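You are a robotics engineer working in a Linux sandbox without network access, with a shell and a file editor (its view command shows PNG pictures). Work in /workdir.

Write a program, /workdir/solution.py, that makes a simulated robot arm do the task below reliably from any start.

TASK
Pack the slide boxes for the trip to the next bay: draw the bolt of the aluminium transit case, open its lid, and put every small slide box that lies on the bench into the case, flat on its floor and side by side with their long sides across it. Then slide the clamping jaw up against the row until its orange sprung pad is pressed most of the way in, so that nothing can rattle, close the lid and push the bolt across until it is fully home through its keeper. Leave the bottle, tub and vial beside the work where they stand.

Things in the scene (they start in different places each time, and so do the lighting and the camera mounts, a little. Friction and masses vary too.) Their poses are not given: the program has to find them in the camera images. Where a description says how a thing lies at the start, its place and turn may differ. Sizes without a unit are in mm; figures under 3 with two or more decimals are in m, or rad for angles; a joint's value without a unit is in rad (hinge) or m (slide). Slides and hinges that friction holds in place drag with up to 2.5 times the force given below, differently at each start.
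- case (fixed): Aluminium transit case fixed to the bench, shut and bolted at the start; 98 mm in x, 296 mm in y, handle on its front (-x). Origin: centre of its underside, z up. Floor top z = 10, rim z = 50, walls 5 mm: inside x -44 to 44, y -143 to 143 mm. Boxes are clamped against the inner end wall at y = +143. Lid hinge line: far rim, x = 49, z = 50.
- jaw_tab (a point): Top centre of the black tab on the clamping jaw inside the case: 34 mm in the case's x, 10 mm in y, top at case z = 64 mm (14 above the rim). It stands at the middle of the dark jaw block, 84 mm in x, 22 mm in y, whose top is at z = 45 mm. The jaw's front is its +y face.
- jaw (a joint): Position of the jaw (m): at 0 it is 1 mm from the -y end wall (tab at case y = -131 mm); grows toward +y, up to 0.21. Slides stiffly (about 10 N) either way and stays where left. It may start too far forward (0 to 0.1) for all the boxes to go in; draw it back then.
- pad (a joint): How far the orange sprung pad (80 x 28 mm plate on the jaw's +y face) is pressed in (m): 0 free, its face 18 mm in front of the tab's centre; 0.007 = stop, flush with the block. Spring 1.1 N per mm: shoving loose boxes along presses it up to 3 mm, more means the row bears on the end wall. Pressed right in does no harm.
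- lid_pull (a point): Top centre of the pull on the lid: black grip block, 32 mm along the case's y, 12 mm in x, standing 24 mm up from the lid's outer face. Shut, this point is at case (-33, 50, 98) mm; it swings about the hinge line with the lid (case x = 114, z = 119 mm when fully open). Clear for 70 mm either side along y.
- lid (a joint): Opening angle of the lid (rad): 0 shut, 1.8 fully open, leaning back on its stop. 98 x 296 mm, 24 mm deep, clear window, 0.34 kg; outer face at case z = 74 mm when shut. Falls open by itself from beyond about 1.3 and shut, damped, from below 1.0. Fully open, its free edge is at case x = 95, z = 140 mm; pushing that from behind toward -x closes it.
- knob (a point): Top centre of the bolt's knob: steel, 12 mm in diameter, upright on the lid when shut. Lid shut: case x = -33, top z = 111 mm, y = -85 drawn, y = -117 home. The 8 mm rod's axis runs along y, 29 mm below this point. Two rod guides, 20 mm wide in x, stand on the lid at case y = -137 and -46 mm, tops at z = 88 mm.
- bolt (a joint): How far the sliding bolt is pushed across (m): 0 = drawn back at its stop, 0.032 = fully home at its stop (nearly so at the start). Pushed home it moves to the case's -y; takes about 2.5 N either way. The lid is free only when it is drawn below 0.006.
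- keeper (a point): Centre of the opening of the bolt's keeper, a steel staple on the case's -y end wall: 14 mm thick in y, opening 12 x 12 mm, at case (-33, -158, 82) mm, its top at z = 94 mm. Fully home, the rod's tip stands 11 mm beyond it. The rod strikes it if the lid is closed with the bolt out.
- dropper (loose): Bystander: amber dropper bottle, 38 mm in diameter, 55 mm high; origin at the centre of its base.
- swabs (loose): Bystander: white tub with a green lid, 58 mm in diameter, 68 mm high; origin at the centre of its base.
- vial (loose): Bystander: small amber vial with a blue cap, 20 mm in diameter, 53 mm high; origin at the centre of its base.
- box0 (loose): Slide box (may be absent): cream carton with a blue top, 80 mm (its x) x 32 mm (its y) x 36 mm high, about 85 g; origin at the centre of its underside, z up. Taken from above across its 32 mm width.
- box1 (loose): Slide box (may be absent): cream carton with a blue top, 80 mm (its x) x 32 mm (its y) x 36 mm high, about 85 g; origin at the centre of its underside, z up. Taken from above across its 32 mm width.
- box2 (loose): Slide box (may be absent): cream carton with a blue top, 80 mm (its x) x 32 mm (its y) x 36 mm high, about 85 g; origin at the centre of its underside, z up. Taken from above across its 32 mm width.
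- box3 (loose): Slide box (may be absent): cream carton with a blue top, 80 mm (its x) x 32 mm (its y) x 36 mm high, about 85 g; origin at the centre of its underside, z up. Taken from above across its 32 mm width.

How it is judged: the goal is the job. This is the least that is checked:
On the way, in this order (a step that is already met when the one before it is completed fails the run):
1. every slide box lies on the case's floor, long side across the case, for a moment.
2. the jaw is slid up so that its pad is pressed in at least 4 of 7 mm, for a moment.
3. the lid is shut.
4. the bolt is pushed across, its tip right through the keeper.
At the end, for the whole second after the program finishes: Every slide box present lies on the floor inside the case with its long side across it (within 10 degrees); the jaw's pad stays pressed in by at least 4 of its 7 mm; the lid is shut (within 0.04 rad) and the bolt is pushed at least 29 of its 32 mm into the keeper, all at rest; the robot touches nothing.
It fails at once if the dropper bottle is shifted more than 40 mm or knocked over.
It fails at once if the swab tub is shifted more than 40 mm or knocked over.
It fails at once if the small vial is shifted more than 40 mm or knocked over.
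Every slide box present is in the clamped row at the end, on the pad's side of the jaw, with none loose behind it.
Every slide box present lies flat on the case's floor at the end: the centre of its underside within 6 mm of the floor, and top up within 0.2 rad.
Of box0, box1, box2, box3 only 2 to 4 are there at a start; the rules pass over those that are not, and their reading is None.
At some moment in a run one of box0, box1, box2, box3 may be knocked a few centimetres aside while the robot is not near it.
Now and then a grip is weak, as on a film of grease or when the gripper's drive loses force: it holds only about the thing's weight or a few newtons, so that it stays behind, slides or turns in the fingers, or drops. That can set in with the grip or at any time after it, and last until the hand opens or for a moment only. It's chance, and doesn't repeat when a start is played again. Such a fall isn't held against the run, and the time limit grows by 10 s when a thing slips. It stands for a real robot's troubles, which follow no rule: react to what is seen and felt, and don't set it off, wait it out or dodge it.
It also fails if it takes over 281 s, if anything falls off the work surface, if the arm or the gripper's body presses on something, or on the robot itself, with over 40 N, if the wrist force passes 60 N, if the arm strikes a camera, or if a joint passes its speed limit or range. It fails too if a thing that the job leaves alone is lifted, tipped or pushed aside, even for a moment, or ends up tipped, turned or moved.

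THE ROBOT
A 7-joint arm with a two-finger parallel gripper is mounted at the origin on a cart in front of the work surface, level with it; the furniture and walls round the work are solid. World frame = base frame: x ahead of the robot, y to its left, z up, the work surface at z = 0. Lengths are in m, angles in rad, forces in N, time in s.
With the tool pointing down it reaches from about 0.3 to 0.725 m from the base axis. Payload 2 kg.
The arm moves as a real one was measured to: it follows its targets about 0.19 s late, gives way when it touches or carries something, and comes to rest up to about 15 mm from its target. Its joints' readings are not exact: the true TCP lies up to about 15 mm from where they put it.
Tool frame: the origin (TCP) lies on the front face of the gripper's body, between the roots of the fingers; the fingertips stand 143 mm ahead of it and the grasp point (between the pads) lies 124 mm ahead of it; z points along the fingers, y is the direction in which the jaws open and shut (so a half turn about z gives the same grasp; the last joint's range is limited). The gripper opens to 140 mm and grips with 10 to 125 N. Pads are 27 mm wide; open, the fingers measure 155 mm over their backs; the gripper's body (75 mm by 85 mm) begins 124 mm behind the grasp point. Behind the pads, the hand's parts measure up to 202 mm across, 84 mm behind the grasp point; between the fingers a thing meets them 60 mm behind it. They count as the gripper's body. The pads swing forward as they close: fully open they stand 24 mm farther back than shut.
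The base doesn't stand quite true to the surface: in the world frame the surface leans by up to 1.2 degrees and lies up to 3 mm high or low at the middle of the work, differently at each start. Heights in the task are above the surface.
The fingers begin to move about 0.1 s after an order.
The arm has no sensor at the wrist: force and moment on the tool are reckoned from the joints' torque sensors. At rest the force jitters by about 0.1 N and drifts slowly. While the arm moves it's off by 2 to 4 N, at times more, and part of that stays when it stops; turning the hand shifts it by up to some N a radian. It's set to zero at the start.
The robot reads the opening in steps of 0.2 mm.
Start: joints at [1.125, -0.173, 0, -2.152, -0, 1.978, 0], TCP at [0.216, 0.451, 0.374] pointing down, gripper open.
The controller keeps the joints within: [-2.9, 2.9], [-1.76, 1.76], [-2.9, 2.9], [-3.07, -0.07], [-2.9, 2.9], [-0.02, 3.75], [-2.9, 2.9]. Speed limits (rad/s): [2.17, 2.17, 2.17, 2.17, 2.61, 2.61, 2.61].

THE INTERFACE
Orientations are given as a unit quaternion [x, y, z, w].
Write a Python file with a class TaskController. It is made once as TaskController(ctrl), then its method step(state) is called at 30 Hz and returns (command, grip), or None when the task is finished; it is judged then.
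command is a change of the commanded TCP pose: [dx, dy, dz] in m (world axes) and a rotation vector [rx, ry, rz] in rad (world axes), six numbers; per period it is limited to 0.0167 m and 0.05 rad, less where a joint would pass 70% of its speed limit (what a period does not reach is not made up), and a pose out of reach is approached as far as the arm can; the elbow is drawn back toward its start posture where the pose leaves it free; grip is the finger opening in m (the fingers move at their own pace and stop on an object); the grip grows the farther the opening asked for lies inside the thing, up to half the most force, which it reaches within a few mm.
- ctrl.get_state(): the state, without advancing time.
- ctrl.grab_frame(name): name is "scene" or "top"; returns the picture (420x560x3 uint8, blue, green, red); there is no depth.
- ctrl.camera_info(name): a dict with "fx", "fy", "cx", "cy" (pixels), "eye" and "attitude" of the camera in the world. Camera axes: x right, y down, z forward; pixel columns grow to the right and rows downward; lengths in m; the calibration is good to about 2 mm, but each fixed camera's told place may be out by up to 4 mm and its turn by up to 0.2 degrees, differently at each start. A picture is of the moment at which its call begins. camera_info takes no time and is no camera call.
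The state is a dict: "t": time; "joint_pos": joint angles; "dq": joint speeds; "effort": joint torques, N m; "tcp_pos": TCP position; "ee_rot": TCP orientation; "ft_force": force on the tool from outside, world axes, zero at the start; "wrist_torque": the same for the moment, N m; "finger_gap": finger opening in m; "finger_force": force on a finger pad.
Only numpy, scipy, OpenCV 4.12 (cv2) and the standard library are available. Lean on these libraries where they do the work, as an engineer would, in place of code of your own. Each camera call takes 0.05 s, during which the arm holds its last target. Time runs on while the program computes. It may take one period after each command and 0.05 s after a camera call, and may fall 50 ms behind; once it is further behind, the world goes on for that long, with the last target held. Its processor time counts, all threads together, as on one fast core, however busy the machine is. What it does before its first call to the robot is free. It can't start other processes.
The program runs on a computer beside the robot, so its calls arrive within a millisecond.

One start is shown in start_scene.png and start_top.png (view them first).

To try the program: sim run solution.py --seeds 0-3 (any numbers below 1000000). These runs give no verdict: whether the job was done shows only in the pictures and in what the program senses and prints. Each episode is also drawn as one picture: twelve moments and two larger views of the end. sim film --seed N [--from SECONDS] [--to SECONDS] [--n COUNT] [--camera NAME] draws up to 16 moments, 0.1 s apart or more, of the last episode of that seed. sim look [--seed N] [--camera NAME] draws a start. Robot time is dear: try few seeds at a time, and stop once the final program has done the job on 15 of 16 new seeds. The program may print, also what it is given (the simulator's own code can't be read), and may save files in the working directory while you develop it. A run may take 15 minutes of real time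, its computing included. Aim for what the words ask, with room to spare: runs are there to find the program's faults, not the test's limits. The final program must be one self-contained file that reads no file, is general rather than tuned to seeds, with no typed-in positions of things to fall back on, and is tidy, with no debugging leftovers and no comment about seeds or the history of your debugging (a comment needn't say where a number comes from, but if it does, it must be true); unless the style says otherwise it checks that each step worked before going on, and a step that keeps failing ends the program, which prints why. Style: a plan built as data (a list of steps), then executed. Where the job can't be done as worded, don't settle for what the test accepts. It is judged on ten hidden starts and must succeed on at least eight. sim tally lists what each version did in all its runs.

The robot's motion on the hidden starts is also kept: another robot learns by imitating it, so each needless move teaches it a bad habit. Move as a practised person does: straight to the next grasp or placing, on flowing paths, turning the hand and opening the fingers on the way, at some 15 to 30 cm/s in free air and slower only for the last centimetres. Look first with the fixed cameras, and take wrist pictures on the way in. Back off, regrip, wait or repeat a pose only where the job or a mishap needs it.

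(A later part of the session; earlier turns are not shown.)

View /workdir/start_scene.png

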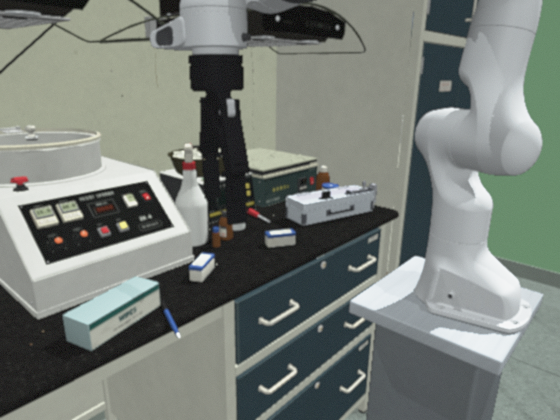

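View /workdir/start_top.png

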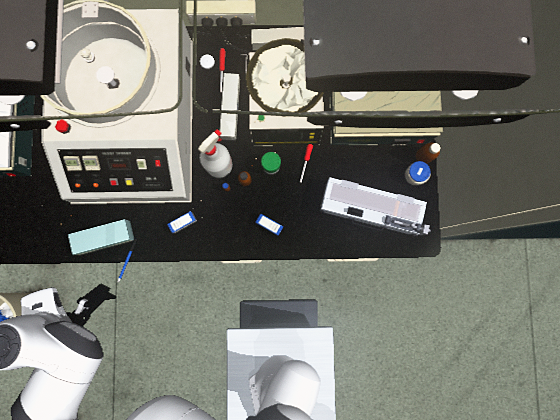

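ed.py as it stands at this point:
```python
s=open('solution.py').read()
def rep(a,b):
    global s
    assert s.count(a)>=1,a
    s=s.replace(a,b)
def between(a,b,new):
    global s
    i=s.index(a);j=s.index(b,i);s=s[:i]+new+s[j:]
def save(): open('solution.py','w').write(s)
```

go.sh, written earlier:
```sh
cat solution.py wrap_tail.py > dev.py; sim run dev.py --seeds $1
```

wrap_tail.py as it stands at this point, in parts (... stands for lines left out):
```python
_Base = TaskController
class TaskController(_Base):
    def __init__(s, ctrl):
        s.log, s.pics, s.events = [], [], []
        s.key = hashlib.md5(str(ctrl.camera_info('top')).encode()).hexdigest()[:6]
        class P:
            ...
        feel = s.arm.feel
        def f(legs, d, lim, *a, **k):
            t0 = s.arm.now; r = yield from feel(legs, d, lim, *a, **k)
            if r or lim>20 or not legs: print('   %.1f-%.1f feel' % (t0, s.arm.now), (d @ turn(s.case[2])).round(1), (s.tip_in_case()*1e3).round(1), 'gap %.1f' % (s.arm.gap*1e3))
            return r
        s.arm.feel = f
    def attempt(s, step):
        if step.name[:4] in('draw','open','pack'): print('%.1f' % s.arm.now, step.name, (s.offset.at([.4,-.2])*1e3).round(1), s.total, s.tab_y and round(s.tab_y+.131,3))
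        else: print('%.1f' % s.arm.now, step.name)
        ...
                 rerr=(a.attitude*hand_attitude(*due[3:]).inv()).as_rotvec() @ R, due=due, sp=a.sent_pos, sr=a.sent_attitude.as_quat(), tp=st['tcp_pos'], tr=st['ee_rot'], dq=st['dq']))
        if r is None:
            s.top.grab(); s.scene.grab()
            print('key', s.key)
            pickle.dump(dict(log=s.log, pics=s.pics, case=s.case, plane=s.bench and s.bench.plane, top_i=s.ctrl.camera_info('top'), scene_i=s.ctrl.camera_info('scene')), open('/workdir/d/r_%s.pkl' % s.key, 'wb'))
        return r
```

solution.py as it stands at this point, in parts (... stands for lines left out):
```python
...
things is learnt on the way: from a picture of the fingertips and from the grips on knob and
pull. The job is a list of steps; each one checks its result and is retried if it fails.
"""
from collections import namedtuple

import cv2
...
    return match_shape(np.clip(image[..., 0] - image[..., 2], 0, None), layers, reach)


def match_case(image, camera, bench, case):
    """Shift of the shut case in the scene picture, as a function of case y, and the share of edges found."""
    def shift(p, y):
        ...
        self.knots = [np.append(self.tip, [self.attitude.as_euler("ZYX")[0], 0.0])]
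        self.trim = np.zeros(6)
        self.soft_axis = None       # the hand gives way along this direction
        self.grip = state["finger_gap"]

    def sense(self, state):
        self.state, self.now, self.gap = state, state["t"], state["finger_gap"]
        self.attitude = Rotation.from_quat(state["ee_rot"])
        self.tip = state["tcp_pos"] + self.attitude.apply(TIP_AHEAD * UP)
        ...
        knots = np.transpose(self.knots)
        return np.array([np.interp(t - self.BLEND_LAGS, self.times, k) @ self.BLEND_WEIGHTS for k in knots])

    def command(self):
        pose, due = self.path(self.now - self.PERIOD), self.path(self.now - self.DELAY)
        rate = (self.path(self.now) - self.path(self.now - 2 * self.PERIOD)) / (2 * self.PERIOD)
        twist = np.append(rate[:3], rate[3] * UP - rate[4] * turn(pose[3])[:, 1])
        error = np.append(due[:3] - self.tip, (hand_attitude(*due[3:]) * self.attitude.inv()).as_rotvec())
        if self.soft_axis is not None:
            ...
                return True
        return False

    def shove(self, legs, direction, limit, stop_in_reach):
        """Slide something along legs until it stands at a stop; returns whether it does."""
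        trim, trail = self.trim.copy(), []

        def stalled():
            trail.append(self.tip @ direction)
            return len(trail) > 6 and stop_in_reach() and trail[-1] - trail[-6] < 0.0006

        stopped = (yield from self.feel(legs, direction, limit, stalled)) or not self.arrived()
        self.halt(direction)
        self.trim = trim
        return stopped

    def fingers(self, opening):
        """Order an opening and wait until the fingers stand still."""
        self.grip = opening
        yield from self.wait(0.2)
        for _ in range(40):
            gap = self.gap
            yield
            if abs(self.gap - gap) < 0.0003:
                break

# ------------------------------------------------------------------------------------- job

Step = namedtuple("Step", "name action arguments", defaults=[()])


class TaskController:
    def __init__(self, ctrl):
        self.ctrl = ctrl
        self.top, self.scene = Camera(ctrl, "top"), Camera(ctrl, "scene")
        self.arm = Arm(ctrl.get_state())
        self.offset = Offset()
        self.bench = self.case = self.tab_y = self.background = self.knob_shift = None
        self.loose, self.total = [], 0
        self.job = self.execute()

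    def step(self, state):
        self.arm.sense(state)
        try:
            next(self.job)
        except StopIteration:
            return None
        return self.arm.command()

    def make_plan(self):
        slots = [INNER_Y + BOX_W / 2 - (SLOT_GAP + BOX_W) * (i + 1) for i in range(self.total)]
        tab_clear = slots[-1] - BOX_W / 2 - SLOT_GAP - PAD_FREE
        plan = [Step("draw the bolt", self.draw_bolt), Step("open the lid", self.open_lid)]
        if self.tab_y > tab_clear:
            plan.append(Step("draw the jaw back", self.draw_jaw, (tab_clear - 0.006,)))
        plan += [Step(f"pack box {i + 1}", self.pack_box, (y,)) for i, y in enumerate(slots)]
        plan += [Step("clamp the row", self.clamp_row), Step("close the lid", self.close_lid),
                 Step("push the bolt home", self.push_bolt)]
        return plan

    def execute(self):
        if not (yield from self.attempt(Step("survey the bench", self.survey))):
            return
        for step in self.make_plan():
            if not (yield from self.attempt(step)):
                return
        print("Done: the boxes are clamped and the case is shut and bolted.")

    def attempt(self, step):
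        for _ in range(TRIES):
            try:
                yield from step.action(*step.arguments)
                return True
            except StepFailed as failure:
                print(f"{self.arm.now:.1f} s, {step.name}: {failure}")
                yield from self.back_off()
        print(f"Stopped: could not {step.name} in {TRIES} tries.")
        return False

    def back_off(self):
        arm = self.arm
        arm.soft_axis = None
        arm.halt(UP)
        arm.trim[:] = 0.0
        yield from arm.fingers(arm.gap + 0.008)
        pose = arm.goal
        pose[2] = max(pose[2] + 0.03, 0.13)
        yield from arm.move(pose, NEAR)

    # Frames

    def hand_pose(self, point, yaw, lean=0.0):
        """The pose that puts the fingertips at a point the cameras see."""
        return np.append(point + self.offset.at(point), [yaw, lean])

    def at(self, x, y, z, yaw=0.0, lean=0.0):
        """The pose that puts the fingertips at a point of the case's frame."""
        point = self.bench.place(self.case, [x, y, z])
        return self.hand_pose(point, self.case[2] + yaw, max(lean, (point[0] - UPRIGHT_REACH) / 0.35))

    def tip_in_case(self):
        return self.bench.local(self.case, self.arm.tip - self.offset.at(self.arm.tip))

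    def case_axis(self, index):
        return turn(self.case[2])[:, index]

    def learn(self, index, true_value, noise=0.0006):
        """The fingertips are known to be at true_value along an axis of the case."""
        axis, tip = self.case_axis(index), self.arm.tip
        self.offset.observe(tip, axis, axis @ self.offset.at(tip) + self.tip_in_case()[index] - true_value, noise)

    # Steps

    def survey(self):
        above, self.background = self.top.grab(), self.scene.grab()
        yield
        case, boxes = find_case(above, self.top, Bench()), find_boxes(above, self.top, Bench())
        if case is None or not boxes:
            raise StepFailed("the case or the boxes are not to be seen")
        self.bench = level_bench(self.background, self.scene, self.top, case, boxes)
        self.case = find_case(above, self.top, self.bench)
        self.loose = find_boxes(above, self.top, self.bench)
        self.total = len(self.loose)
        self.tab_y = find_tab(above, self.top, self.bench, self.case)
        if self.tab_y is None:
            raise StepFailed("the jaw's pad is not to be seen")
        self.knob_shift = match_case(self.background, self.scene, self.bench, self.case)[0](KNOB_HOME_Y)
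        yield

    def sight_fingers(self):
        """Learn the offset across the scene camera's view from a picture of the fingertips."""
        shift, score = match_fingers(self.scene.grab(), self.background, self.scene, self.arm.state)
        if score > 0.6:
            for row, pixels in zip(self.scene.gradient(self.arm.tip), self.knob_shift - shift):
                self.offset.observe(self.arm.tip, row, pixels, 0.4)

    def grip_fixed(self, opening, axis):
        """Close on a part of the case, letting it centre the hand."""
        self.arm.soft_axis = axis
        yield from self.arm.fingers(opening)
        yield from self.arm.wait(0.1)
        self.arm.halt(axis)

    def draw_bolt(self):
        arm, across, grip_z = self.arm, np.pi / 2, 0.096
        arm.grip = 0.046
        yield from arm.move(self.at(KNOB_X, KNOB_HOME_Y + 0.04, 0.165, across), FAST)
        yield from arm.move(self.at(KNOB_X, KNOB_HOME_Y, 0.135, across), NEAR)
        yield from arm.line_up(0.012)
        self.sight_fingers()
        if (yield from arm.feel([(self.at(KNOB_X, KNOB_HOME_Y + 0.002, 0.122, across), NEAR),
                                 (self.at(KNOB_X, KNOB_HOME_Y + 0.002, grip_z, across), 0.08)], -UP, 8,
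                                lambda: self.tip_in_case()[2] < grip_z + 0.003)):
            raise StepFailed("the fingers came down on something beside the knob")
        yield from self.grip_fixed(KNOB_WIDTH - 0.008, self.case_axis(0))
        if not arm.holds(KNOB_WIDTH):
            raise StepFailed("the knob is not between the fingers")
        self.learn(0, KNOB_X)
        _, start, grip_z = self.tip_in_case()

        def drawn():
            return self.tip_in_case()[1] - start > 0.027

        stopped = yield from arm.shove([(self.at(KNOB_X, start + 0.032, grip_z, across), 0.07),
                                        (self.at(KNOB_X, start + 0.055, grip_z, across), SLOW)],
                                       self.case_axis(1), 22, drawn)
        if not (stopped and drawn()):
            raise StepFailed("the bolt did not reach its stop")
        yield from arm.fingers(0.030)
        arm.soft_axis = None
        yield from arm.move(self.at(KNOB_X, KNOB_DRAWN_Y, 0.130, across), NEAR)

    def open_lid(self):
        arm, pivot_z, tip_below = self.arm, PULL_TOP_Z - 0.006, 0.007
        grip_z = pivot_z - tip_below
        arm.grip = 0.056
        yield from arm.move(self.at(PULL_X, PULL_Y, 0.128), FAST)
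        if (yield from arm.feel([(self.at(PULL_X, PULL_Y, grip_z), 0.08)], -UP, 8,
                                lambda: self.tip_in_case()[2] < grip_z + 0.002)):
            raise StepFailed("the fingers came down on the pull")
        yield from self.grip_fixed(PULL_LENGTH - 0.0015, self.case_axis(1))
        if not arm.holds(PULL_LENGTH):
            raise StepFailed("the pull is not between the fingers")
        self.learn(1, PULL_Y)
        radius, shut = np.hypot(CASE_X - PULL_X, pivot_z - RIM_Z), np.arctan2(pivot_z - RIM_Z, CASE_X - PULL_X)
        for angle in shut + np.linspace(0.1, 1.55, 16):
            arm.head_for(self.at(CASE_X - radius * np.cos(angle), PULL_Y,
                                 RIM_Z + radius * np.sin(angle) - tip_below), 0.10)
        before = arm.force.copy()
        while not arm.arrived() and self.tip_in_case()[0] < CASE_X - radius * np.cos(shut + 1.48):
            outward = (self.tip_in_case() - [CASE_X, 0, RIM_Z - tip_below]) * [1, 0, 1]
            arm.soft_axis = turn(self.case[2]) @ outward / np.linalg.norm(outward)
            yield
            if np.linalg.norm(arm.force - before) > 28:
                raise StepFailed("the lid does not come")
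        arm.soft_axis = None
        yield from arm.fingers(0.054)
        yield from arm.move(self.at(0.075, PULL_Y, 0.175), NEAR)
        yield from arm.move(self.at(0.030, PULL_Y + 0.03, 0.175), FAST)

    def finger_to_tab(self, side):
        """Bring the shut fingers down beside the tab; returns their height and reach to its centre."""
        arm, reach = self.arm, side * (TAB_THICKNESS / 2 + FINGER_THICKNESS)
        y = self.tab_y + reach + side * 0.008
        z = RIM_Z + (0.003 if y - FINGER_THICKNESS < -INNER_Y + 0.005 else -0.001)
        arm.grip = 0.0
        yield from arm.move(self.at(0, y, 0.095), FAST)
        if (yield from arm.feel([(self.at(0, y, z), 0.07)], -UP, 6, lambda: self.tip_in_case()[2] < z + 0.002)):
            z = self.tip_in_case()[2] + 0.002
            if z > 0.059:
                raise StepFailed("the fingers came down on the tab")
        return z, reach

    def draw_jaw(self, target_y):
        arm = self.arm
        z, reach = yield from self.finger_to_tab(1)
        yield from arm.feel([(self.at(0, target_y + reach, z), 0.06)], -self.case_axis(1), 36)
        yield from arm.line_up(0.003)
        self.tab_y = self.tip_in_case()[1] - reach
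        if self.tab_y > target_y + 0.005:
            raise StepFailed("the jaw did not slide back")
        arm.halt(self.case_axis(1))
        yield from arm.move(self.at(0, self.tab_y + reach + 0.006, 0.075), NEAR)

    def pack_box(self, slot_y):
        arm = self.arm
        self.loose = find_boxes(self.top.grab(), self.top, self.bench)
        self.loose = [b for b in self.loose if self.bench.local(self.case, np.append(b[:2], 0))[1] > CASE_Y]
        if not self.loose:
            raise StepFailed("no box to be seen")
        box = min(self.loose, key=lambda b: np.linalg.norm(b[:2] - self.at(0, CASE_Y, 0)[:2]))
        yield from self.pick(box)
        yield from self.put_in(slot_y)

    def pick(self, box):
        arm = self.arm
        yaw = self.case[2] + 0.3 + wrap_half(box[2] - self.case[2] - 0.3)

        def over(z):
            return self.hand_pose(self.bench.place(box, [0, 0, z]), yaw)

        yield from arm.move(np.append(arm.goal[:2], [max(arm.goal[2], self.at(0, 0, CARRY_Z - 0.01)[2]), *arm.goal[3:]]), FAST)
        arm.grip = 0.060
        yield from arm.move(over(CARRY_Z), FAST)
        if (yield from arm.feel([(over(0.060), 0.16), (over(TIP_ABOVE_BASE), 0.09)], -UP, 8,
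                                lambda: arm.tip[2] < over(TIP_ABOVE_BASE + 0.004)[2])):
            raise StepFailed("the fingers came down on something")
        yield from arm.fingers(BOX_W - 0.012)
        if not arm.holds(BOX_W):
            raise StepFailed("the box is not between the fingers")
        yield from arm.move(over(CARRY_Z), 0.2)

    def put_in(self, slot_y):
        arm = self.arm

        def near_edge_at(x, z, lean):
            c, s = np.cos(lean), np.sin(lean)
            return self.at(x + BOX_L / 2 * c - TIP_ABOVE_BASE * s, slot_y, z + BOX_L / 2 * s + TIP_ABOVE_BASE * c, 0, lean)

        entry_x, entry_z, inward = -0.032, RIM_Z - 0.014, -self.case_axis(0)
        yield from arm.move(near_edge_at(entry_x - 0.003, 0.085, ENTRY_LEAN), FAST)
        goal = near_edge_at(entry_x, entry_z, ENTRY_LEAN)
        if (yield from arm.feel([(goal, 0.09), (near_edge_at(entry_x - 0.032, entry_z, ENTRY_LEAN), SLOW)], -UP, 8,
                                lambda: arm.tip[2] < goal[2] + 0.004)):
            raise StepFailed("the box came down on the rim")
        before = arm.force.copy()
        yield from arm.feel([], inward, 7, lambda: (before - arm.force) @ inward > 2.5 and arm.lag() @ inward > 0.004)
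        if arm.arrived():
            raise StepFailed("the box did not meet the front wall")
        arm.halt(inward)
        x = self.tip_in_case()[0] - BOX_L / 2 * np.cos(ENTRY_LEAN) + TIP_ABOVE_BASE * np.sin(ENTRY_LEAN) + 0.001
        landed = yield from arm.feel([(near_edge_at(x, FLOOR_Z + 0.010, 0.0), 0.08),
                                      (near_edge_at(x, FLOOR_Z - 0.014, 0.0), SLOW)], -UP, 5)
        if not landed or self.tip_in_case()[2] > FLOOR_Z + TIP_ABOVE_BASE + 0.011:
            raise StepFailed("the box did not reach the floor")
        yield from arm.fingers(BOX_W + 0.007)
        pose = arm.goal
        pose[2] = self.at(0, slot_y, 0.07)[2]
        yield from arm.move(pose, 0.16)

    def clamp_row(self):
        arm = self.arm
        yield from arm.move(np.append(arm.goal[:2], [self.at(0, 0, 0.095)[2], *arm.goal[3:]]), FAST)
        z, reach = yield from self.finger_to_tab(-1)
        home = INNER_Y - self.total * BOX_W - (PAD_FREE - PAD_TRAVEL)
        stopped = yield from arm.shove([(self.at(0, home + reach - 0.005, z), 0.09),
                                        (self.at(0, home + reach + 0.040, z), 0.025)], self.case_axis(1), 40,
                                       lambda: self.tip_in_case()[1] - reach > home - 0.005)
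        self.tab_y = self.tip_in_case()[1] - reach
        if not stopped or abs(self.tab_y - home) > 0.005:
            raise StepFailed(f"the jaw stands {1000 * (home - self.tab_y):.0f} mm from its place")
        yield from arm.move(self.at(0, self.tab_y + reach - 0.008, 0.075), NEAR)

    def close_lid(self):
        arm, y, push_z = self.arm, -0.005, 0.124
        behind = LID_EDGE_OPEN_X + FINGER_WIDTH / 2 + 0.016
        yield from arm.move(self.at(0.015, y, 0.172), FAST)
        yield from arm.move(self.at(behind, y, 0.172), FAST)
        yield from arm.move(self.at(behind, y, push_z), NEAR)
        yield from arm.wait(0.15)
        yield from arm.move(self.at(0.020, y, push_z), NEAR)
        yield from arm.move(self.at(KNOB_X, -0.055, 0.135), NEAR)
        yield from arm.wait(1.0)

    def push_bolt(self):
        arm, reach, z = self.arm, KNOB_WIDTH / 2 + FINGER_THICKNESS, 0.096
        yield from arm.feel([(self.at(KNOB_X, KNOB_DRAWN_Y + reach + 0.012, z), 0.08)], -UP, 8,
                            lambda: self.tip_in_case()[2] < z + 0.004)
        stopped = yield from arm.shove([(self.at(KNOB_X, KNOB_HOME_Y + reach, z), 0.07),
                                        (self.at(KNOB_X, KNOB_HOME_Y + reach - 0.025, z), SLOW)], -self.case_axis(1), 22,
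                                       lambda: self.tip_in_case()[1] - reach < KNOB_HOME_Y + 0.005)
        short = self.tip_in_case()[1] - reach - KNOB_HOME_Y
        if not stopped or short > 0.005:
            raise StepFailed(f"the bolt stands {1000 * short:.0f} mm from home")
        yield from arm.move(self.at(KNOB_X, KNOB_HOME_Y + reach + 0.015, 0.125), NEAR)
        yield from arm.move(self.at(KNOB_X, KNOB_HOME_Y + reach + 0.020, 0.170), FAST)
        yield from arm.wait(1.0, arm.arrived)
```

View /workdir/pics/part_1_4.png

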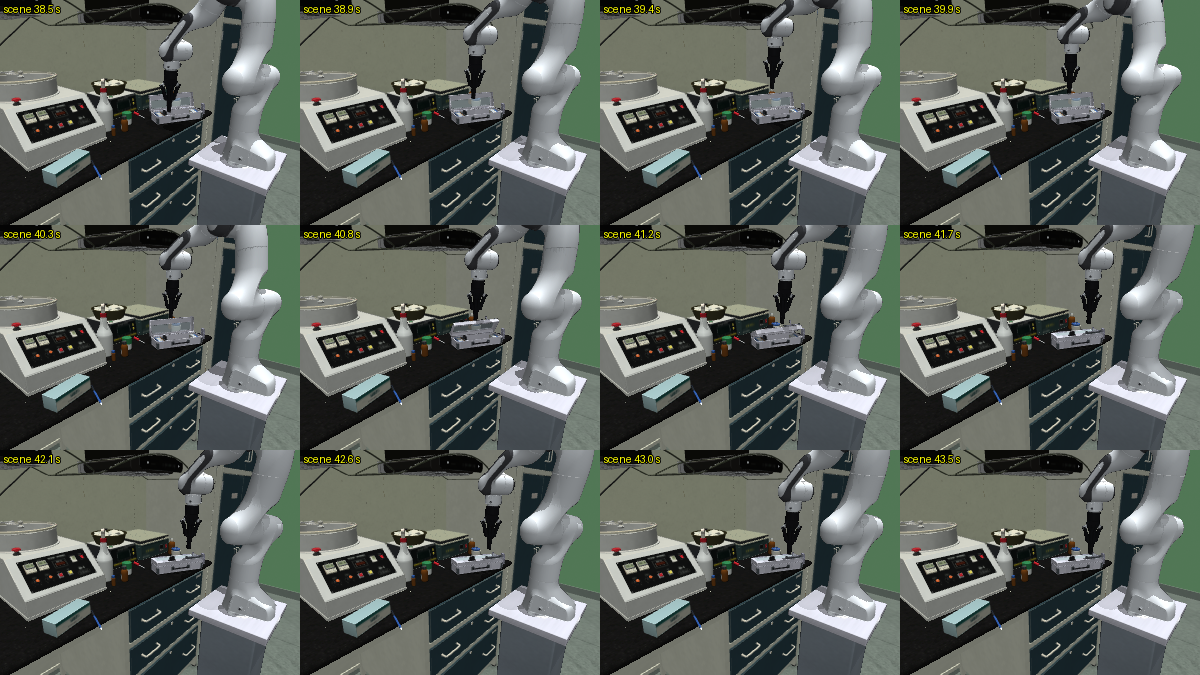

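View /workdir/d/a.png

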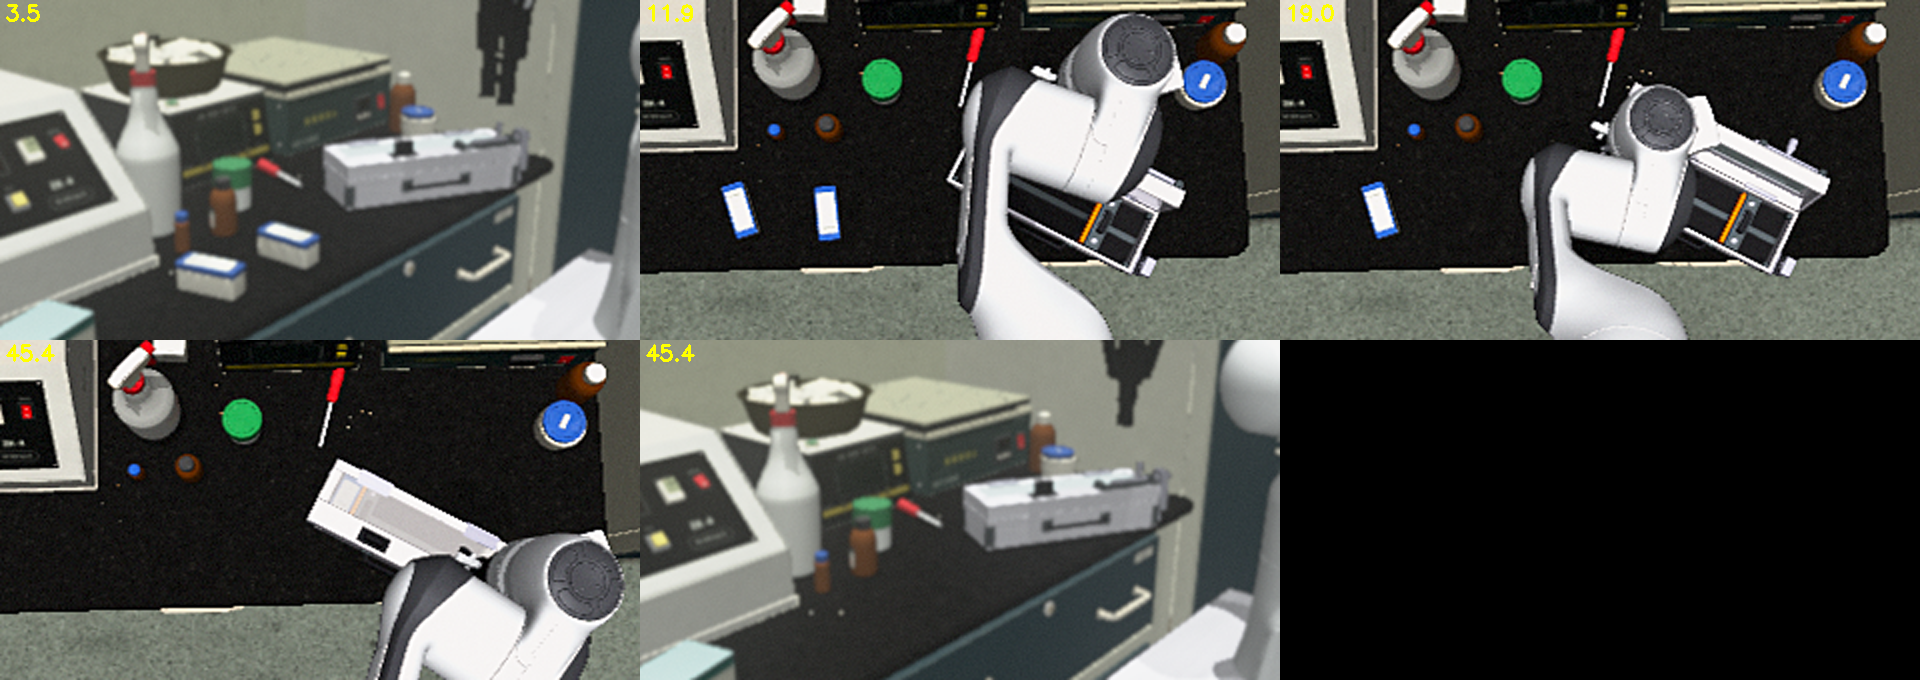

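```bash
cd /workdir; python3 - <<'E'
from ed import *
rep("from collections import namedtuple","from collections import Counter, namedtuple")
# arm
rep('''        self.grip = state["finger_gap"]
''','''        self.grip = state["finger_gap"]
        self.next_grip = None       # (opening, height): ordered once the fingertips are that high
        self.load = None            # width of the thing that has to stay in the hand
''')
rep('''    def command(self):
''','''    def command(self):
        if self.next_grip and self.tip[2] > self.next_grip[1]:
            self.grip, self.next_grip = self.next_grip[0], None
''')
between("    def shove(","    def fingers(",'''    def shove(self, legs, direction, limit, stop_in_reach):
        """Slide something along legs until it stands at a stop; returns whether it does.

        At a stop the force grows while the hand stays where it is.
        """
        trim, start = self.trim.copy(), self.tip @ direction
        mark = [start, self.force @ direction]

        def stalled():
            place, force = self.tip @ direction, self.force @ direction
            if place > mark[0] + 0.001:
                mark[:] = place, force
            return place > start + 0.012 and stop_in_reach() and mark[1] - force > 5

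        stopped = (yield from self.feel(legs, direction, limit, stalled)) or not self.arrived()
        self.halt(direction)
        self.trim = trim
        return stopped

''')
rep('''        self.grip = opening
        yield from self.wait(0.2)''','''        self.grip, self.next_grip, self.load = opening, None, None
        yield from self.wait(0.2)''')
rep('''def match_case(''','''def lid_is_shut(image, background, camera, bench, case):
    """Whether the pull stands in the scene picture where it stood at the start."""
    centre = tuple(map(float, camera.project(bench.place(case, [PULL_X, PULL_Y, LID_Z + 0.005]))))
    then = cv2.getRectSubPix(background.mean(2), (25, 15), centre)
    now = cv2.getRectSubPix(image.mean(2), (27, 17), centre)
    return cv2.matchTemplate(now, then, cv2.TM_CCOEFF_NORMED).max() > 0.85


def room_beside(image, camera, bench, pose, half_width):
    """Bare bench to the -y and +y side of a thing, where the fingers go down."""
    gaps = np.arange(0.008, 0.041, 0.002)
    room = []
    for side in (-1, 1):
        grid = np.stack(np.broadcast_arrays(np.linspace(-0.019, 0.019, 13)[None],
                                            side * (half_width + gaps[:, None]), BOX_H / 2), -1)
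        taken = (sample(image.max(2), camera.project(bench.place(pose, grid))) > BARE_BENCH).sum(1) > 2
        room.append(gaps[taken.argmax()] if taken.any() else gaps[-1])
    return np.array(room)


def match_case(''')
rep("TRIES = 4","BARE_BENCH = 70                         # the black bench is darker than this in the top picture\nTRIES = 4")
i=__import__('ed').s.index("Step = namedtuple")
import ed
ed.s=ed.s[:i]+'''Step = namedtuple("Step", "name action arguments", defaults=[()])
Box = namedtuple("Box", "pose room")    # on the bench, and the room for a finger on either side


class TaskController:
    def __init__(self, ctrl):
        self.ctrl = ctrl
        self.top, self.scene = Camera(ctrl, "top"), Camera(ctrl, "scene")
        self.arm = Arm(ctrl.get_state())
        self.offset = Offset()
        self.bench = self.case = self.background = self.knob_shift = self.box_shift = None
        self.knob_y, self.tab_y = KNOB_HOME_Y, None
        self.total = 0
        self.loose, self.seated, self.strays = [], [], []
        self.picked_from = None
        self.done, self.failures = set(), Counter()
        self.job = self.execute()

    def step(self, state):
        arm = self.arm
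        arm.sense(state)
        try:
            if arm.load and not arm.holds(arm.load):
                self.job.throw(StepFailed("it slipped out of the fingers"))
            else:
                next(self.job)
        except StopIteration:
            return None
        return arm.command()

    # The plan

    def make_plan(self):
        """The steps still to do. A plan that ends with a look is continued from what that shows."""
        if self.case is None:
            return [Step("survey the bench", self.survey)]
        plan = [Step("draw the bolt", self.draw_bolt), Step("open the lid", self.open_lid)]
        if self.strays:
            return [Step("put a fallen box right", self.rescue, (self.strays[0],)),
                    Step("look round", self.look_round)]
        slots = self.free_slots()
        tab_clear = min(slots, default=INNER_Y) - BOX_W / 2 - SLOT_GAP - PAD_FREE
        if slots and self.tab_y > tab_clear:
            plan.append(Step("draw the jaw back", self.draw_jaw, (max(tab_clear - 0.006, TAB_BACK_Y),)))
        plan += [Step(f"pack box {len(self.seated) + i + 1}", self.pack_box, (y,)) for i, y in enumerate(slots)]
        plan += [Step("clamp the row", self.clamp_row), Step("close the lid", self.close_lid),
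                 Step("push the bolt home", self.push_bolt)]
        return [step for step in plan if step.name not in self.done]

    def free_slots(self):
        """Case y for each box still to go in, from the end wall on, with finger room to its neighbours."""
        pitch, slots = BOX_W + SLOT_GAP, []
        y = INNER_Y - SLOT_GAP - BOX_W / 2
        for taken in sorted(self.seated, reverse=True) + [-np.inf]:
            while y > taken + pitch - 0.003 and len(slots) + len(self.seated) < self.total:
                slots.append(y)
                y -= pitch
            y = taken - pitch
        return slots

    def execute(self):
        plan = []
        while "push the bolt home" not in self.done:
            plan = plan or self.make_plan()
            step = plan.pop(0)
            try:
                yield from step.action(*step.arguments)
            except StepFailed as failure:
                print(f"{self.arm.now:.1f} s, {step.name}: {failure}")
                self.failures[step.name] += 1
                if self.case is not None:
                    yield from self.back_off()
                if self.failures[step.name] == TRIES:
                    print(f"Stopped: could not {step.name} in {TRIES} tries.")
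                    return
                packing = "open the lid" in self.done and "clamp the row" not in self.done
                plan = [Step("look round", self.look_round)] if packing else []
        print("Done: the boxes are clamped and the case is shut and bolted.")

    # Frames

    def hand_pose(self, point, yaw, lean=0.0):
        """The pose that puts the fingertips at a point the cameras see."""
        return np.append(point + self.offset.at(point), [yaw, lean])

    def at(self, x, y, z, yaw=0.0, lean=0.0):
        """The pose that puts the fingertips at a point of the case's frame."""
        point = self.bench.place(self.case, [x, y, z])
        return self.hand_pose(point, self.case[2] + yaw, max(lean, (point[0] - UPRIGHT_REACH) / 0.35))

    def with_height(self, pose, z):
        """The same pose with the fingertips z above the bench."""
        return np.array([*pose[:2], self.bench.height(pose) + self.offset.at(pose)[2] + z, *pose[3:]])

    def in_case(self, point):
        return self.bench.local(self.case, point - self.offset.at(point))

    def tip_in_case(self):
        return self.in_case(self.arm.tip)

    def case_axis(self, index):
        return turn(self.case[2])[:, index]

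    def learn(self, index, true_value):
        """The fingertips are known to be at true_value along an axis of the case."""
        axis, tip = self.case_axis(index), self.arm.tip
        self.offset.observe(tip, axis, axis @ self.offset.at(tip) + self.tip_in_case()[index] - true_value, 0.0006)

    # Looking

    def survey(self):
        above, self.background = self.top.grab(), self.scene.grab()
        yield
        case, boxes = find_case(above, self.top, Bench()), find_boxes(above, self.top, Bench())
        if case is None or len(boxes) < 2:
            raise StepFailed("the case or the boxes are not to be seen")
        self.bench = level_bench(self.background, self.scene, self.top, case, boxes)
        case = find_case(above, self.top, self.bench)
        self.tab_y = None if case is None else find_tab(above, self.top, self.bench, case)
        if self.tab_y is None:
            raise StepFailed("the jaw's pad is not to be seen")
        self.case = case
        self.loose = self.boxes_on_bench(above)
        self.total = len(self.loose)
        self.knob_shift = match_case(self.background, self.scene, self.bench, case)[0](KNOB_HOME_Y)
        matches = [match_box(self.background, self.scene, self.bench, box.pose) for box in self.loose]
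        self.box_shift = max(matches, key=lambda match: match[1])[0]
        yield

    def over_case(self, pose):
        x, y, _ = self.bench.local(self.case, np.append(pose[:2], 0.0))
        return abs(x) < CASE_X + 0.012 and abs(y) < CASE_Y + 0.012

    def boxes_on_bench(self, above):
        return [Box(pose, room_beside(above, self.top, self.bench, pose, BOX_W / 2))
                for pose in find_boxes(above, self.top, self.bench) if not self.over_case(pose)]

    def track_boxes(self):
        """Update the boxes on the bench from above; one hidden by the arm keeps its place."""
        seen = self.boxes_on_bench(self.top.grab())
        if seen:
            apart = np.array([[np.linalg.norm(a.pose[:2] - b.pose[:2]) for b in seen] for a in self.loose])
            for old, new in zip(*optimize.linear_sum_assignment(apart)):
                if apart[old, new] > 0.004:
                    self.loose[old] = seen[new]

    def sight_fingers(self):
        """Learn the offset across the scene camera's view from a picture of the fingertips."""
        shift, score = match_fingers(self.scene.grab(), self.background, self.scene, self.arm.state)
        if score > 0.7:
            for row, pixels in zip(self.scene.gradient(self.arm.tip), self.knob_shift - shift):
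                self.offset.observe(self.arm.tip, row, pixels, 0.4)

    def sees_lid_shut(self):
        return lid_is_shut(self.scene.grab(), self.background, self.scene, self.bench, self.case)

    def look_round(self):
        """Take the arm out of the top camera's way and find every box and the jaw again."""
        arm = self.arm
        side = 1.0 if arm.tip[1] > -0.03 else -1.0
        if self.failures["look round"] % 2:
            side = -side
        yield from arm.move(np.array([0.26, 0.22 * side, 0.17, 0.3 * side, 0.0]), FAST)
        yield from arm.wait(1.0, arm.arrived)
        above, oblique = self.top.grab(), self.scene.grab()
        yield
        self.loose, self.seated, self.strays = self.boxes_on_bench(above), [], []
        for pose in filter(self.over_case, find_boxes(above, self.top, self.bench, FLOOR_Z)):
            x, y, _ = self.bench.local(self.case, np.append(pose[:2], 0.0))
            if abs(x) < 0.008 and abs(wrap_half(pose[2] - self.case[2])) < 0.25:
                self.seated.append(y)
            else:
                self.strays.append(pose)
        self.tab_y = find_tab(above, self.top, self.bench, self.case) or self.tab_y
        if not self.strays and len(self.loose) + len(self.seated) < self.total:
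            raise StepFailed("a box is not to be seen")
        yield

    def rescue(self, stray):
        raise StepFailed("cannot")
        yield

    # Shared motions

    def rise(self, z, speed):
        """Straight up until the fingertips are at least z above the bench."""
        pose = self.with_height(self.arm.goal, z)
        if pose[2] > self.arm.goal[2]:
            yield from self.arm.move(pose, speed)

    def lower(self, legs, what, limit=8):
        """Go down along legs; fails on touching something before the end."""
        arm = self.arm
        if (yield from arm.feel(legs, -UP, limit, lambda: arm.tip[2] < legs[-1][0][2] + 0.003)):
            raise StepFailed(f"the fingers came down on {what}")

    def grip_fixed(self, width, squeeze, axis, what):
        """Close on a part of the case, letting it centre the hand."""
        arm = self.arm
        arm.soft_axis = axis
        yield from arm.fingers(width - squeeze)
        yield from arm.wait(0.1)
        arm.halt(axis)
        if not arm.holds(width):
            raise StepFailed(f"{what} is not between the fingers")
        arm.load = width

    def back_off(self):
        """After a failed step: put down what is held, let go and get clear."""
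        arm = self.arm
        arm.halt(UP)
        arm.soft_axis, arm.next_grip, arm.load = None, None, None
        arm.trim[:] = 0.0
        if self.picked_from is not None and arm.holds(BOX_W):
            yield from self.rise(CARRY_Z + 0.015, NEAR)
            if arm.holds(BOX_W):
                yield from self.pass_lid(self.picked_from)
                yield from self.set_down(self.picked_from)
        elif arm.squeeze > 2 and arm.grip > 0:
            yield from arm.fingers(arm.gap + 0.012)
        self.picked_from = None
        yield from self.rise(0.17 if self.tip_in_case()[2] > 0.105 else 0.125, NEAR)

    def pass_lid(self, spot):
        """Between the case and a spot on the bench, keep a held box in front of the open lid."""
        x, y, _ = self.in_case(spot[:3])
        if x > -0.02 and y > CASE_Y:
            via = self.at(-0.02, min(y, CASE_Y + 0.05), CARRY_Z)
            yield from self.arm.move(np.append(via[:3], (via[3:] + spot[3:]) / 2), FAST)

    def set_down(self, spot):
        arm = self.arm
        yield from arm.move(self.with_height(spot, CARRY_Z + 0.015), FAST)
        yield from arm.feel([(self.with_height(spot, 0.05), NEAR), (self.with_height(spot, 0.006), 0.05)], -UP, 5)
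        yield from arm.fingers(arm.gap + 0.022)
        yield from self.rise(CARRY_Z, 0.2)

    # Bolt and lid

    def draw_bolt(self):
        arm, across, y = self.arm, np.pi / 2, self.knob_y + 0.002
        arm.grip = 0.050
        yield from arm.move(self.at(KNOB_X, y + 0.02, 0.155, across), FAST)
        yield from arm.move(self.at(KNOB_X, y, 0.128, across), 0.07)
        self.sight_fingers()
        yield from self.lower([(self.at(KNOB_X, y, 0.097, across), 0.08)], "the bolt")
        # If the knob is missed, the next try reaches for it a little to one side, then to the other.
        self.knob_y += 0.012 * (-2) ** min(self.failures["draw the bolt"], 1)
        yield from self.grip_fixed(KNOB_WIDTH, 0.008, self.case_axis(0), "the knob")
        self.learn(0, KNOB_X)
        _, start, z = self.tip_in_case()
        self.knob_y, at_stop = y, start + KNOB_DRAWN_Y - y

        def drawn():
            knob = y + self.tip_in_case()[1] - start
            self.knob_y = np.clip(knob - FINGER_WIDTH / 2, KNOB_HOME_Y, KNOB_DRAWN_Y)  # should it slip now
            return knob > KNOB_DRAWN_Y - 0.008

        stopped = yield from arm.shove([(self.at(KNOB_X, at_stop + 0.004, z, across), 0.07),
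                                        (self.at(KNOB_X, at_stop + 0.035, z, across), SLOW)],
                                       self.case_axis(1), 18, drawn)
        if not (drawn() and stopped):
            raise StepFailed("the bolt did not reach its stop")
        yield from arm.fingers(0.030)
        arm.soft_axis = None
        self.done.add("draw the bolt")
        yield from self.rise(0.130, NEAR)

    def open_lid(self):
        arm = self.arm
        if self.failures["open the lid"] and not (yield from self.watch_lid_fall()):
            yield from self.nudge_lid_open()
        else:
            yield from self.swing_lid_open()
        if self.sees_lid_shut():
            raise StepFailed("the lid is still shut")
        self.done.add("open the lid")
        yield from arm.move(self.at(0.030, PULL_Y + 0.03, 0.175), FAST)

    def swing_lid_open(self):
        """Take the pull by its ends and lead it round the hinge, letting it pivot between the pads."""
        arm, pivot_z, tip_below = self.arm, PULL_TOP_Z - 0.006, 0.007
        arm.grip = 0.056
        yield from arm.move(self.at(PULL_X, PULL_Y, 0.128), FAST)
        yield from self.lower([(self.at(PULL_X, PULL_Y, pivot_z - tip_below), 0.08)], "the pull")
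        yield from self.grip_fixed(PULL_LENGTH, 0.0018, self.case_axis(1), "the pull")
        self.learn(1, PULL_Y)
        hinge = np.array([CASE_X, PULL_Y, RIM_Z - tip_below])
        radius, shut = np.hypot(CASE_X - PULL_X, pivot_z - RIM_Z), np.arctan2(pivot_z - RIM_Z, CASE_X - PULL_X)
        for angle in shut + np.linspace(0.1, 1.55, 16):
            arm.head_for(self.at(*hinge + radius * np.array([-np.cos(angle), 0, np.sin(angle)])), 0.10)
        before, opened = arm.force.copy(), 0.0
        while opened < 1.48 and not arm.arrived():
            outward = (self.tip_in_case() - hinge) * [1, 0, 1]
            opened = np.arctan2(outward[2], -outward[0]) - shut
            arm.soft_axis = turn(self.case[2]) @ outward / np.linalg.norm(outward)
            yield
            if np.linalg.norm(arm.force - before) > 30:
                raise StepFailed("the lid does not come")
        if opened < 1.4:
            raise StepFailed("the lid does not come")
        arm.soft_axis = None
        yield from arm.fingers(0.054)
        yield from arm.move(self.at(0.075, PULL_Y, 0.175), 0.16)

    def nudge_lid_open(self):
        """A lid let go near its balance is pushed the rest of the way from the front."""
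        arm = self.arm
        arm.grip = 0.0
        for x, z, speed in ((-0.045, 0.175, FAST), (-0.045, 0.115, NEAR), (0.042, 0.115, NEAR), (0.020, 0.175, NEAR)):
            yield from arm.move(self.at(x, PULL_Y, z), speed)

    def watch_lid_fall(self):
        """Give the lid the time it takes to fall shut; returns whether it did."""
        for _ in range(10):
            if self.sees_lid_shut():
                return True
            yield from self.arm.wait(0.15)
        return False

    def close_lid(self):
        arm, y, push_z = self.arm, -0.005, 0.120
        behind = LID_EDGE_OPEN_X + FINGER_WIDTH / 2 + 0.016
        yield from arm.move(self.at(0.015, y, 0.172), FAST)
        yield from arm.move(self.at(behind, y, 0.172), FAST)
        yield from arm.move(self.at(behind, y, push_z), 0.10)
        yield from arm.move(self.at(0.015, y, push_z), NEAR)
        yield from arm.move(self.at(KNOB_X, KNOB_DRAWN_Y + 0.026, 0.130), 0.10)
        if not (yield from self.watch_lid_fall()):
            raise StepFailed("the lid is not shut")
        self.done.add("close the lid")

    def push_bolt(self):
        arm, reach, z = self.arm, KNOB_WIDTH / 2 + FINGER_THICKNESS, 0.096
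        start, home = KNOB_DRAWN_Y + reach + 0.012, KNOB_HOME_Y + reach
        yield from arm.move(self.at(KNOB_X, start, 0.130), NEAR)
        yield from self.lower([(self.at(KNOB_X, start, z), 0.08)], "the bolt")
        stopped = yield from arm.shove([(self.at(KNOB_X, home - 0.004, z), 0.07),
                                        (self.at(KNOB_X, home - 0.035, z), SLOW)], -self.case_axis(1), 22,
                                       lambda: self.tip_in_case()[1] < home + 0.004)
        short = self.tip_in_case()[1] - home
        if not stopped or short > 0.004:
            raise StepFailed(f"the bolt stands {1000 * short:.0f} mm from home")
        yield from arm.move(self.at(KNOB_X, home + 0.012, 0.120), NEAR)
        yield from arm.move(self.at(KNOB_X, home + 0.020, 0.160), 0.2)
        yield from arm.wait(1.0, arm.arrived)
        self.done.add("push the bolt home")

    # Boxes

    def pack_box(self, slot_y):
        self.track_boxes()
        mouth = self.bench.place(self.case, [0, CASE_Y, 0])[:2]
        self.loose.sort(key=lambda box: (box.room.min() < 0.018, np.linalg.norm(box.pose[:2] - mouth)))
        yield from self.pick(self.loose[0])
        del self.loose[0]
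        yield from self.put_in(slot_y)
        self.seated.append(slot_y)

    def pick(self, box):
        arm = self.arm
        yaw = self.case[2] + 0.3 + wrap_half(box.pose[2] - self.case[2] - 0.3)
        margins = np.clip((box.room - FINGER_THICKNESS) / 2, 0.004, 0.014)
        spot = self.hand_pose(self.bench.place(box.pose, [0, (margins[1] - margins[0]) / 2, TIP_ABOVE_BASE]), yaw)
        arm.next_grip = (BOX_W + margins.sum(), self.with_height(arm.goal, RIM_Z + 0.005)[2])
        yield from self.rise(CARRY_Z - 0.01, 0.2)
        yield from arm.move(self.with_height(spot, CARRY_Z), FAST)
        shift, score = match_box(self.scene.grab(), self.scene, self.bench, box.pose)
        if np.linalg.norm(shift - self.box_shift) > 3 or score < 0.6:
            raise StepFailed("the box is no longer where it was seen")
        yield from self.lower([(self.with_height(spot, 0.060), 0.16), (spot, 0.09)], "something")
        yield from arm.fingers(BOX_W - 0.012)
        if not arm.holds(BOX_W):
            raise StepFailed("the box is not between the fingers")
        arm.load, self.picked_from = BOX_W, spot
        yield from self.rise(CARRY_Z, 0.2)

    def put_in(self, slot_y):
        """Dip the box's near end into the case, bring it to the front wall and level it on the way down."""
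        arm, front = self.arm, -self.case_axis(0)

        def near_edge_at(x, z, lean):
            c, s = np.cos(lean), np.sin(lean)
            return self.at(x + BOX_L / 2 * c - TIP_ABOVE_BASE * s, slot_y,
                           z + BOX_L / 2 * s + TIP_ABOVE_BASE * c, 0, lean)

        entry_x, entry_z = -0.033, RIM_Z - 0.014
        dipped = near_edge_at(entry_x, entry_z, ENTRY_LEAN)
        yield from self.pass_lid(self.picked_from)
        yield from arm.move(near_edge_at(entry_x - 0.002, 0.085, ENTRY_LEAN), FAST)
        if (yield from arm.feel([(dipped, 0.09), (near_edge_at(entry_x - 0.032, entry_z, ENTRY_LEAN), SLOW)],
                                -UP, 8, lambda: arm.tip[2] < dipped[2] + 0.004)):
            raise StepFailed("the box came down on the rim")
        before = arm.force.copy()
        yield from arm.feel([], front, 7, lambda: (before - arm.force) @ front > 2.5 and arm.lag() @ front > 0.004)
        if arm.arrived():
            raise StepFailed("the box did not meet the front wall")
        arm.halt(front)
        x = entry_x + (dipped[:3] - arm.tip) @ front
        landed = yield from arm.feel([(near_edge_at(x, FLOOR_Z + 0.008, 0.0), 0.08),
                                      (near_edge_at(x, FLOOR_Z - 0.018, 0.0), SLOW)], -UP, 5)
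        if not landed or self.tip_in_case()[2] > FLOOR_Z + TIP_ABOVE_BASE + 0.011:
            raise StepFailed("the box did not reach the floor")
        self.picked_from = None
        yield from arm.fingers(BOX_W + 0.007)
        yield from self.rise(0.07, 0.16)

    # Jaw

    def finger_to_tab(self, side):
        """Bring the shut fingers down beside the tab; returns their height and their y from its centre."""
        arm, reach = self.arm, side * (TAB_THICKNESS / 2 + FINGER_THICKNESS)
        y = self.tab_y + reach + side * 0.008
        z = RIM_Z + (0.003 if y - FINGER_THICKNESS < -INNER_Y + 0.005 else 0.0)
        arm.next_grip = (0.0, self.with_height(arm.goal, RIM_Z + 0.005)[2])
        yield from self.rise(0.095, 0.2)
        yield from arm.move(self.at(0, y, 0.095), FAST)
        if (yield from arm.feel([(self.at(0, y, z), 0.08)], -UP, 6, lambda: self.tip_in_case()[2] < z + 0.003)):
            z = self.tip_in_case()[2] + 0.002
            if z > 0.059:
                raise StepFailed("the fingers came down on the tab")
        return z, reach

    def draw_jaw(self, target_y):
        arm = self.arm
        z, reach = yield from self.finger_to_tab(1)
        trim = arm.trim.copy()
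        yield from arm.feel([(self.at(0, target_y + reach - 0.004, z), 0.07),
                             (self.at(0, target_y + reach - 0.030, z), 0.02)], -self.case_axis(1), 36,
                            lambda: self.tip_in_case()[1] - reach < target_y + 0.003)
        arm.halt(self.case_axis(1))
        arm.trim = trim
        self.tab_y = self.tip_in_case()[1] - reach
        if self.tab_y > target_y + 0.005:
            raise StepFailed("the jaw did not slide back")
        yield from arm.move(self.at(0, self.tab_y + reach + 0.006, 0.075), NEAR)

    def clamp_row(self):
        """Push the jaw until its pad is at its stop; where that happens tells whether the row is whole."""
        arm = self.arm
        z, reach = yield from self.finger_to_tab(-1)
        home = INNER_Y - self.total * BOX_W - (PAD_FREE - PAD_TRAVEL)
        stopped = yield from arm.shove([(self.at(0, home + reach, z), 0.09),
                                        (self.at(0, home + reach + 0.045, z), 0.025)], self.case_axis(1), 40,
                                       lambda: self.tip_in_case()[1] - reach > home - 0.004)
        self.tab_y = self.tip_in_case()[1] - reach
        if not stopped or abs(self.tab_y - home) > 0.005:
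            raise StepFailed(f"the jaw stands {1000 * (home - self.tab_y):.0f} mm from its place")
        self.done.add("clamp the row")
        yield from arm.move(self.at(0, self.tab_y + reach - 0.008, 0.075), NEAR)
'''
save()
s=open('wrap_tail.py').read()
i=s.index("    def attempt");j=s.index("    def step")
s=s[:i]+'''    def make_plan(s):
        def w(st):
            def a(*x):
                s.line += ' | %.1f %s' % (s.arm.now, st.name)
                if st.name == 'open the lid': s.line += ' off%s n=%d jaw=%.3f case%s' % ((s.offset.at([.4,-.2])*1e3).round(0), s.total, s.tab_y+.131, s.case.round(2))
                if st.name == 'close the lid': s.line += ' (jaw err %.1f)' % (1e3*(s.tab_y-(.132-.032*s.total)))
                yield from st.action(*x)
            return st._replace(action=a)
        return [w(st) for st in super().make_plan()]
'''+s[j:]
s=s.replace("s.log, s.pics, s.events = [], [], []","s.log, s.pics, s.line = [], [], ''").replace("print('key', s.key)","print(s.line); print('key', s.key)")
s=s.replace("print('   %.1f-%.1f feel' % (t0, s.arm.now), (d @ turn(s.case[2])).round(1), (s.tip_in_case()*1e3).round(1), 'gap %.1f' % (s.arm.gap*1e3))","k = np.abs(d @ turn(s.case[2])).argmax(); s.line += ' %s=%.1f' % ('xyz'[k], s.tip_in_case()[k]*1e3)")
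open('wrap_tail.py','w').write(s)
E
sh go.sh 0-3
```

```text
seed 0: ran (46.96 s, 0.23 s of it while the program computed)
  peaks (forces smoothed over 0.04 s; joint_speed as a share of its limit): {'wrist_N': 26.64, 'joint_speed': 0.5}
  printed:
    Done: the boxes are clamped and the case is shut and bolted.
     | 0.0 survey the bench | 0.3 draw the bolt | 6.5 open the lid off[ 0. -7.  5.] n=3 jaw=0.051 case[ 0.45 -0.22 -0.52] | 11.8 pack box 1 x=-3.9 z=24.0 | 18.2 pack box 2 x=-1.8 z=24.2 | 25.4 pack box 3 x=-12.2 z=22.9 | 34.5 clamp the row y=27.4 | 38.9 close the lid (jaw err 3.9) | 42.0 push the bolt home y=-106.3
    key 58f802
seed 1: ran (40.65 s, 0.18 s of it while the program computed)
  peaks (forces smoothed over 0.04 s; joint_speed as a share of its limit): {'wrist_N': 31.13, 'joint_speed': 0.56}
  printed:
    Done: the boxes are clamped and the case is shut and bolted.
     | 0.0 survey the bench | 0.3 draw the bolt | 6.5 open the lid off[ 5. -8.  5.] n=2 jaw=0.005 case[ 0.51 -0.24 -0.28] | 11.9 pack box 1 x=-3.4 z=26.3 | 18.4 pack box 2 x=-1.6 z=26.1 | 26.9 clamp the row y=58.6 | 32.5 close the lid (jaw err 3.1) | 35.6 push the bolt home y=-106.1
    key cde6ce
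seed 2: ran (68.19 s, 0.36 s of it while the program computed)
  peaks (forces smoothed over 0.04 s; joint_speed as a share of its limit): {'wrist_N': 29.98, 'joint_speed': 0.51}
  printed:
    18.2 s, pack box 1: the box did not reach the floor
    Done: the boxes are clamped and the case is shut and bolted.
     | 0.0 survey the bench | 0.3 draw the bolt | 6.2 open the lid off[-0. -4.  7.] n=4 jaw=0.053 case[ 0.44 -0.21 -0.5 ] | 11.5 pack box 1 x=-7.2 z=52.4 z=14.5 | 24.6 pack box 1 x=-9.5 z=23.3 | 32.0 pack box 2 x=-1.4 z=24.3 | 38.9 pack box 3 x=-9.7 z=24.0 | 47.6 pack box 4 x=1.1 z=24.1 | 56.1 clamp the row y=-4.6 | 60.0 close the lid (jaw err 3.9) | 63.1 push the bolt home y=-107.3
    key 4c529c
seed 3: ran (42.08 s, 0.21 s of it while the program computed)
  peaks (forces smoothed over 0.04 s; joint_speed as a share of its limit): {'wrist_N': 27.54, 'joint_speed': 0.5}
  printed:
    Done: the boxes are clamped and the case is shut and bolted.
     | 0.0 survey the bench | 0.3 draw the bolt y=-83.3 | 6.7 open the lid off[ 1. -3. -3.] n=2 jaw=0.033 case[ 0.43 -0.22 -0.37] | 12.2 pack box 1 x=-9.5 z=21.8 | 19.9 pack box 2 x=-8.3 z=20.2 | 28.5 clamp the row y=58.9 | 33.6 close the lid (jaw err 3.4) | 37.0 push the bolt home y=-107.0
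    key 9953be
seed 0 drawn, picture: /workdir/pics/film_19_0.png
seed 1 drawn, picture: /workdir/pics/film_19_1.png
seed 2 drawn, picture: /workdir/pics/film_19_2.png
seed 3 drawn, picture: /workdir/pics/film_19_3.png
4 run
```

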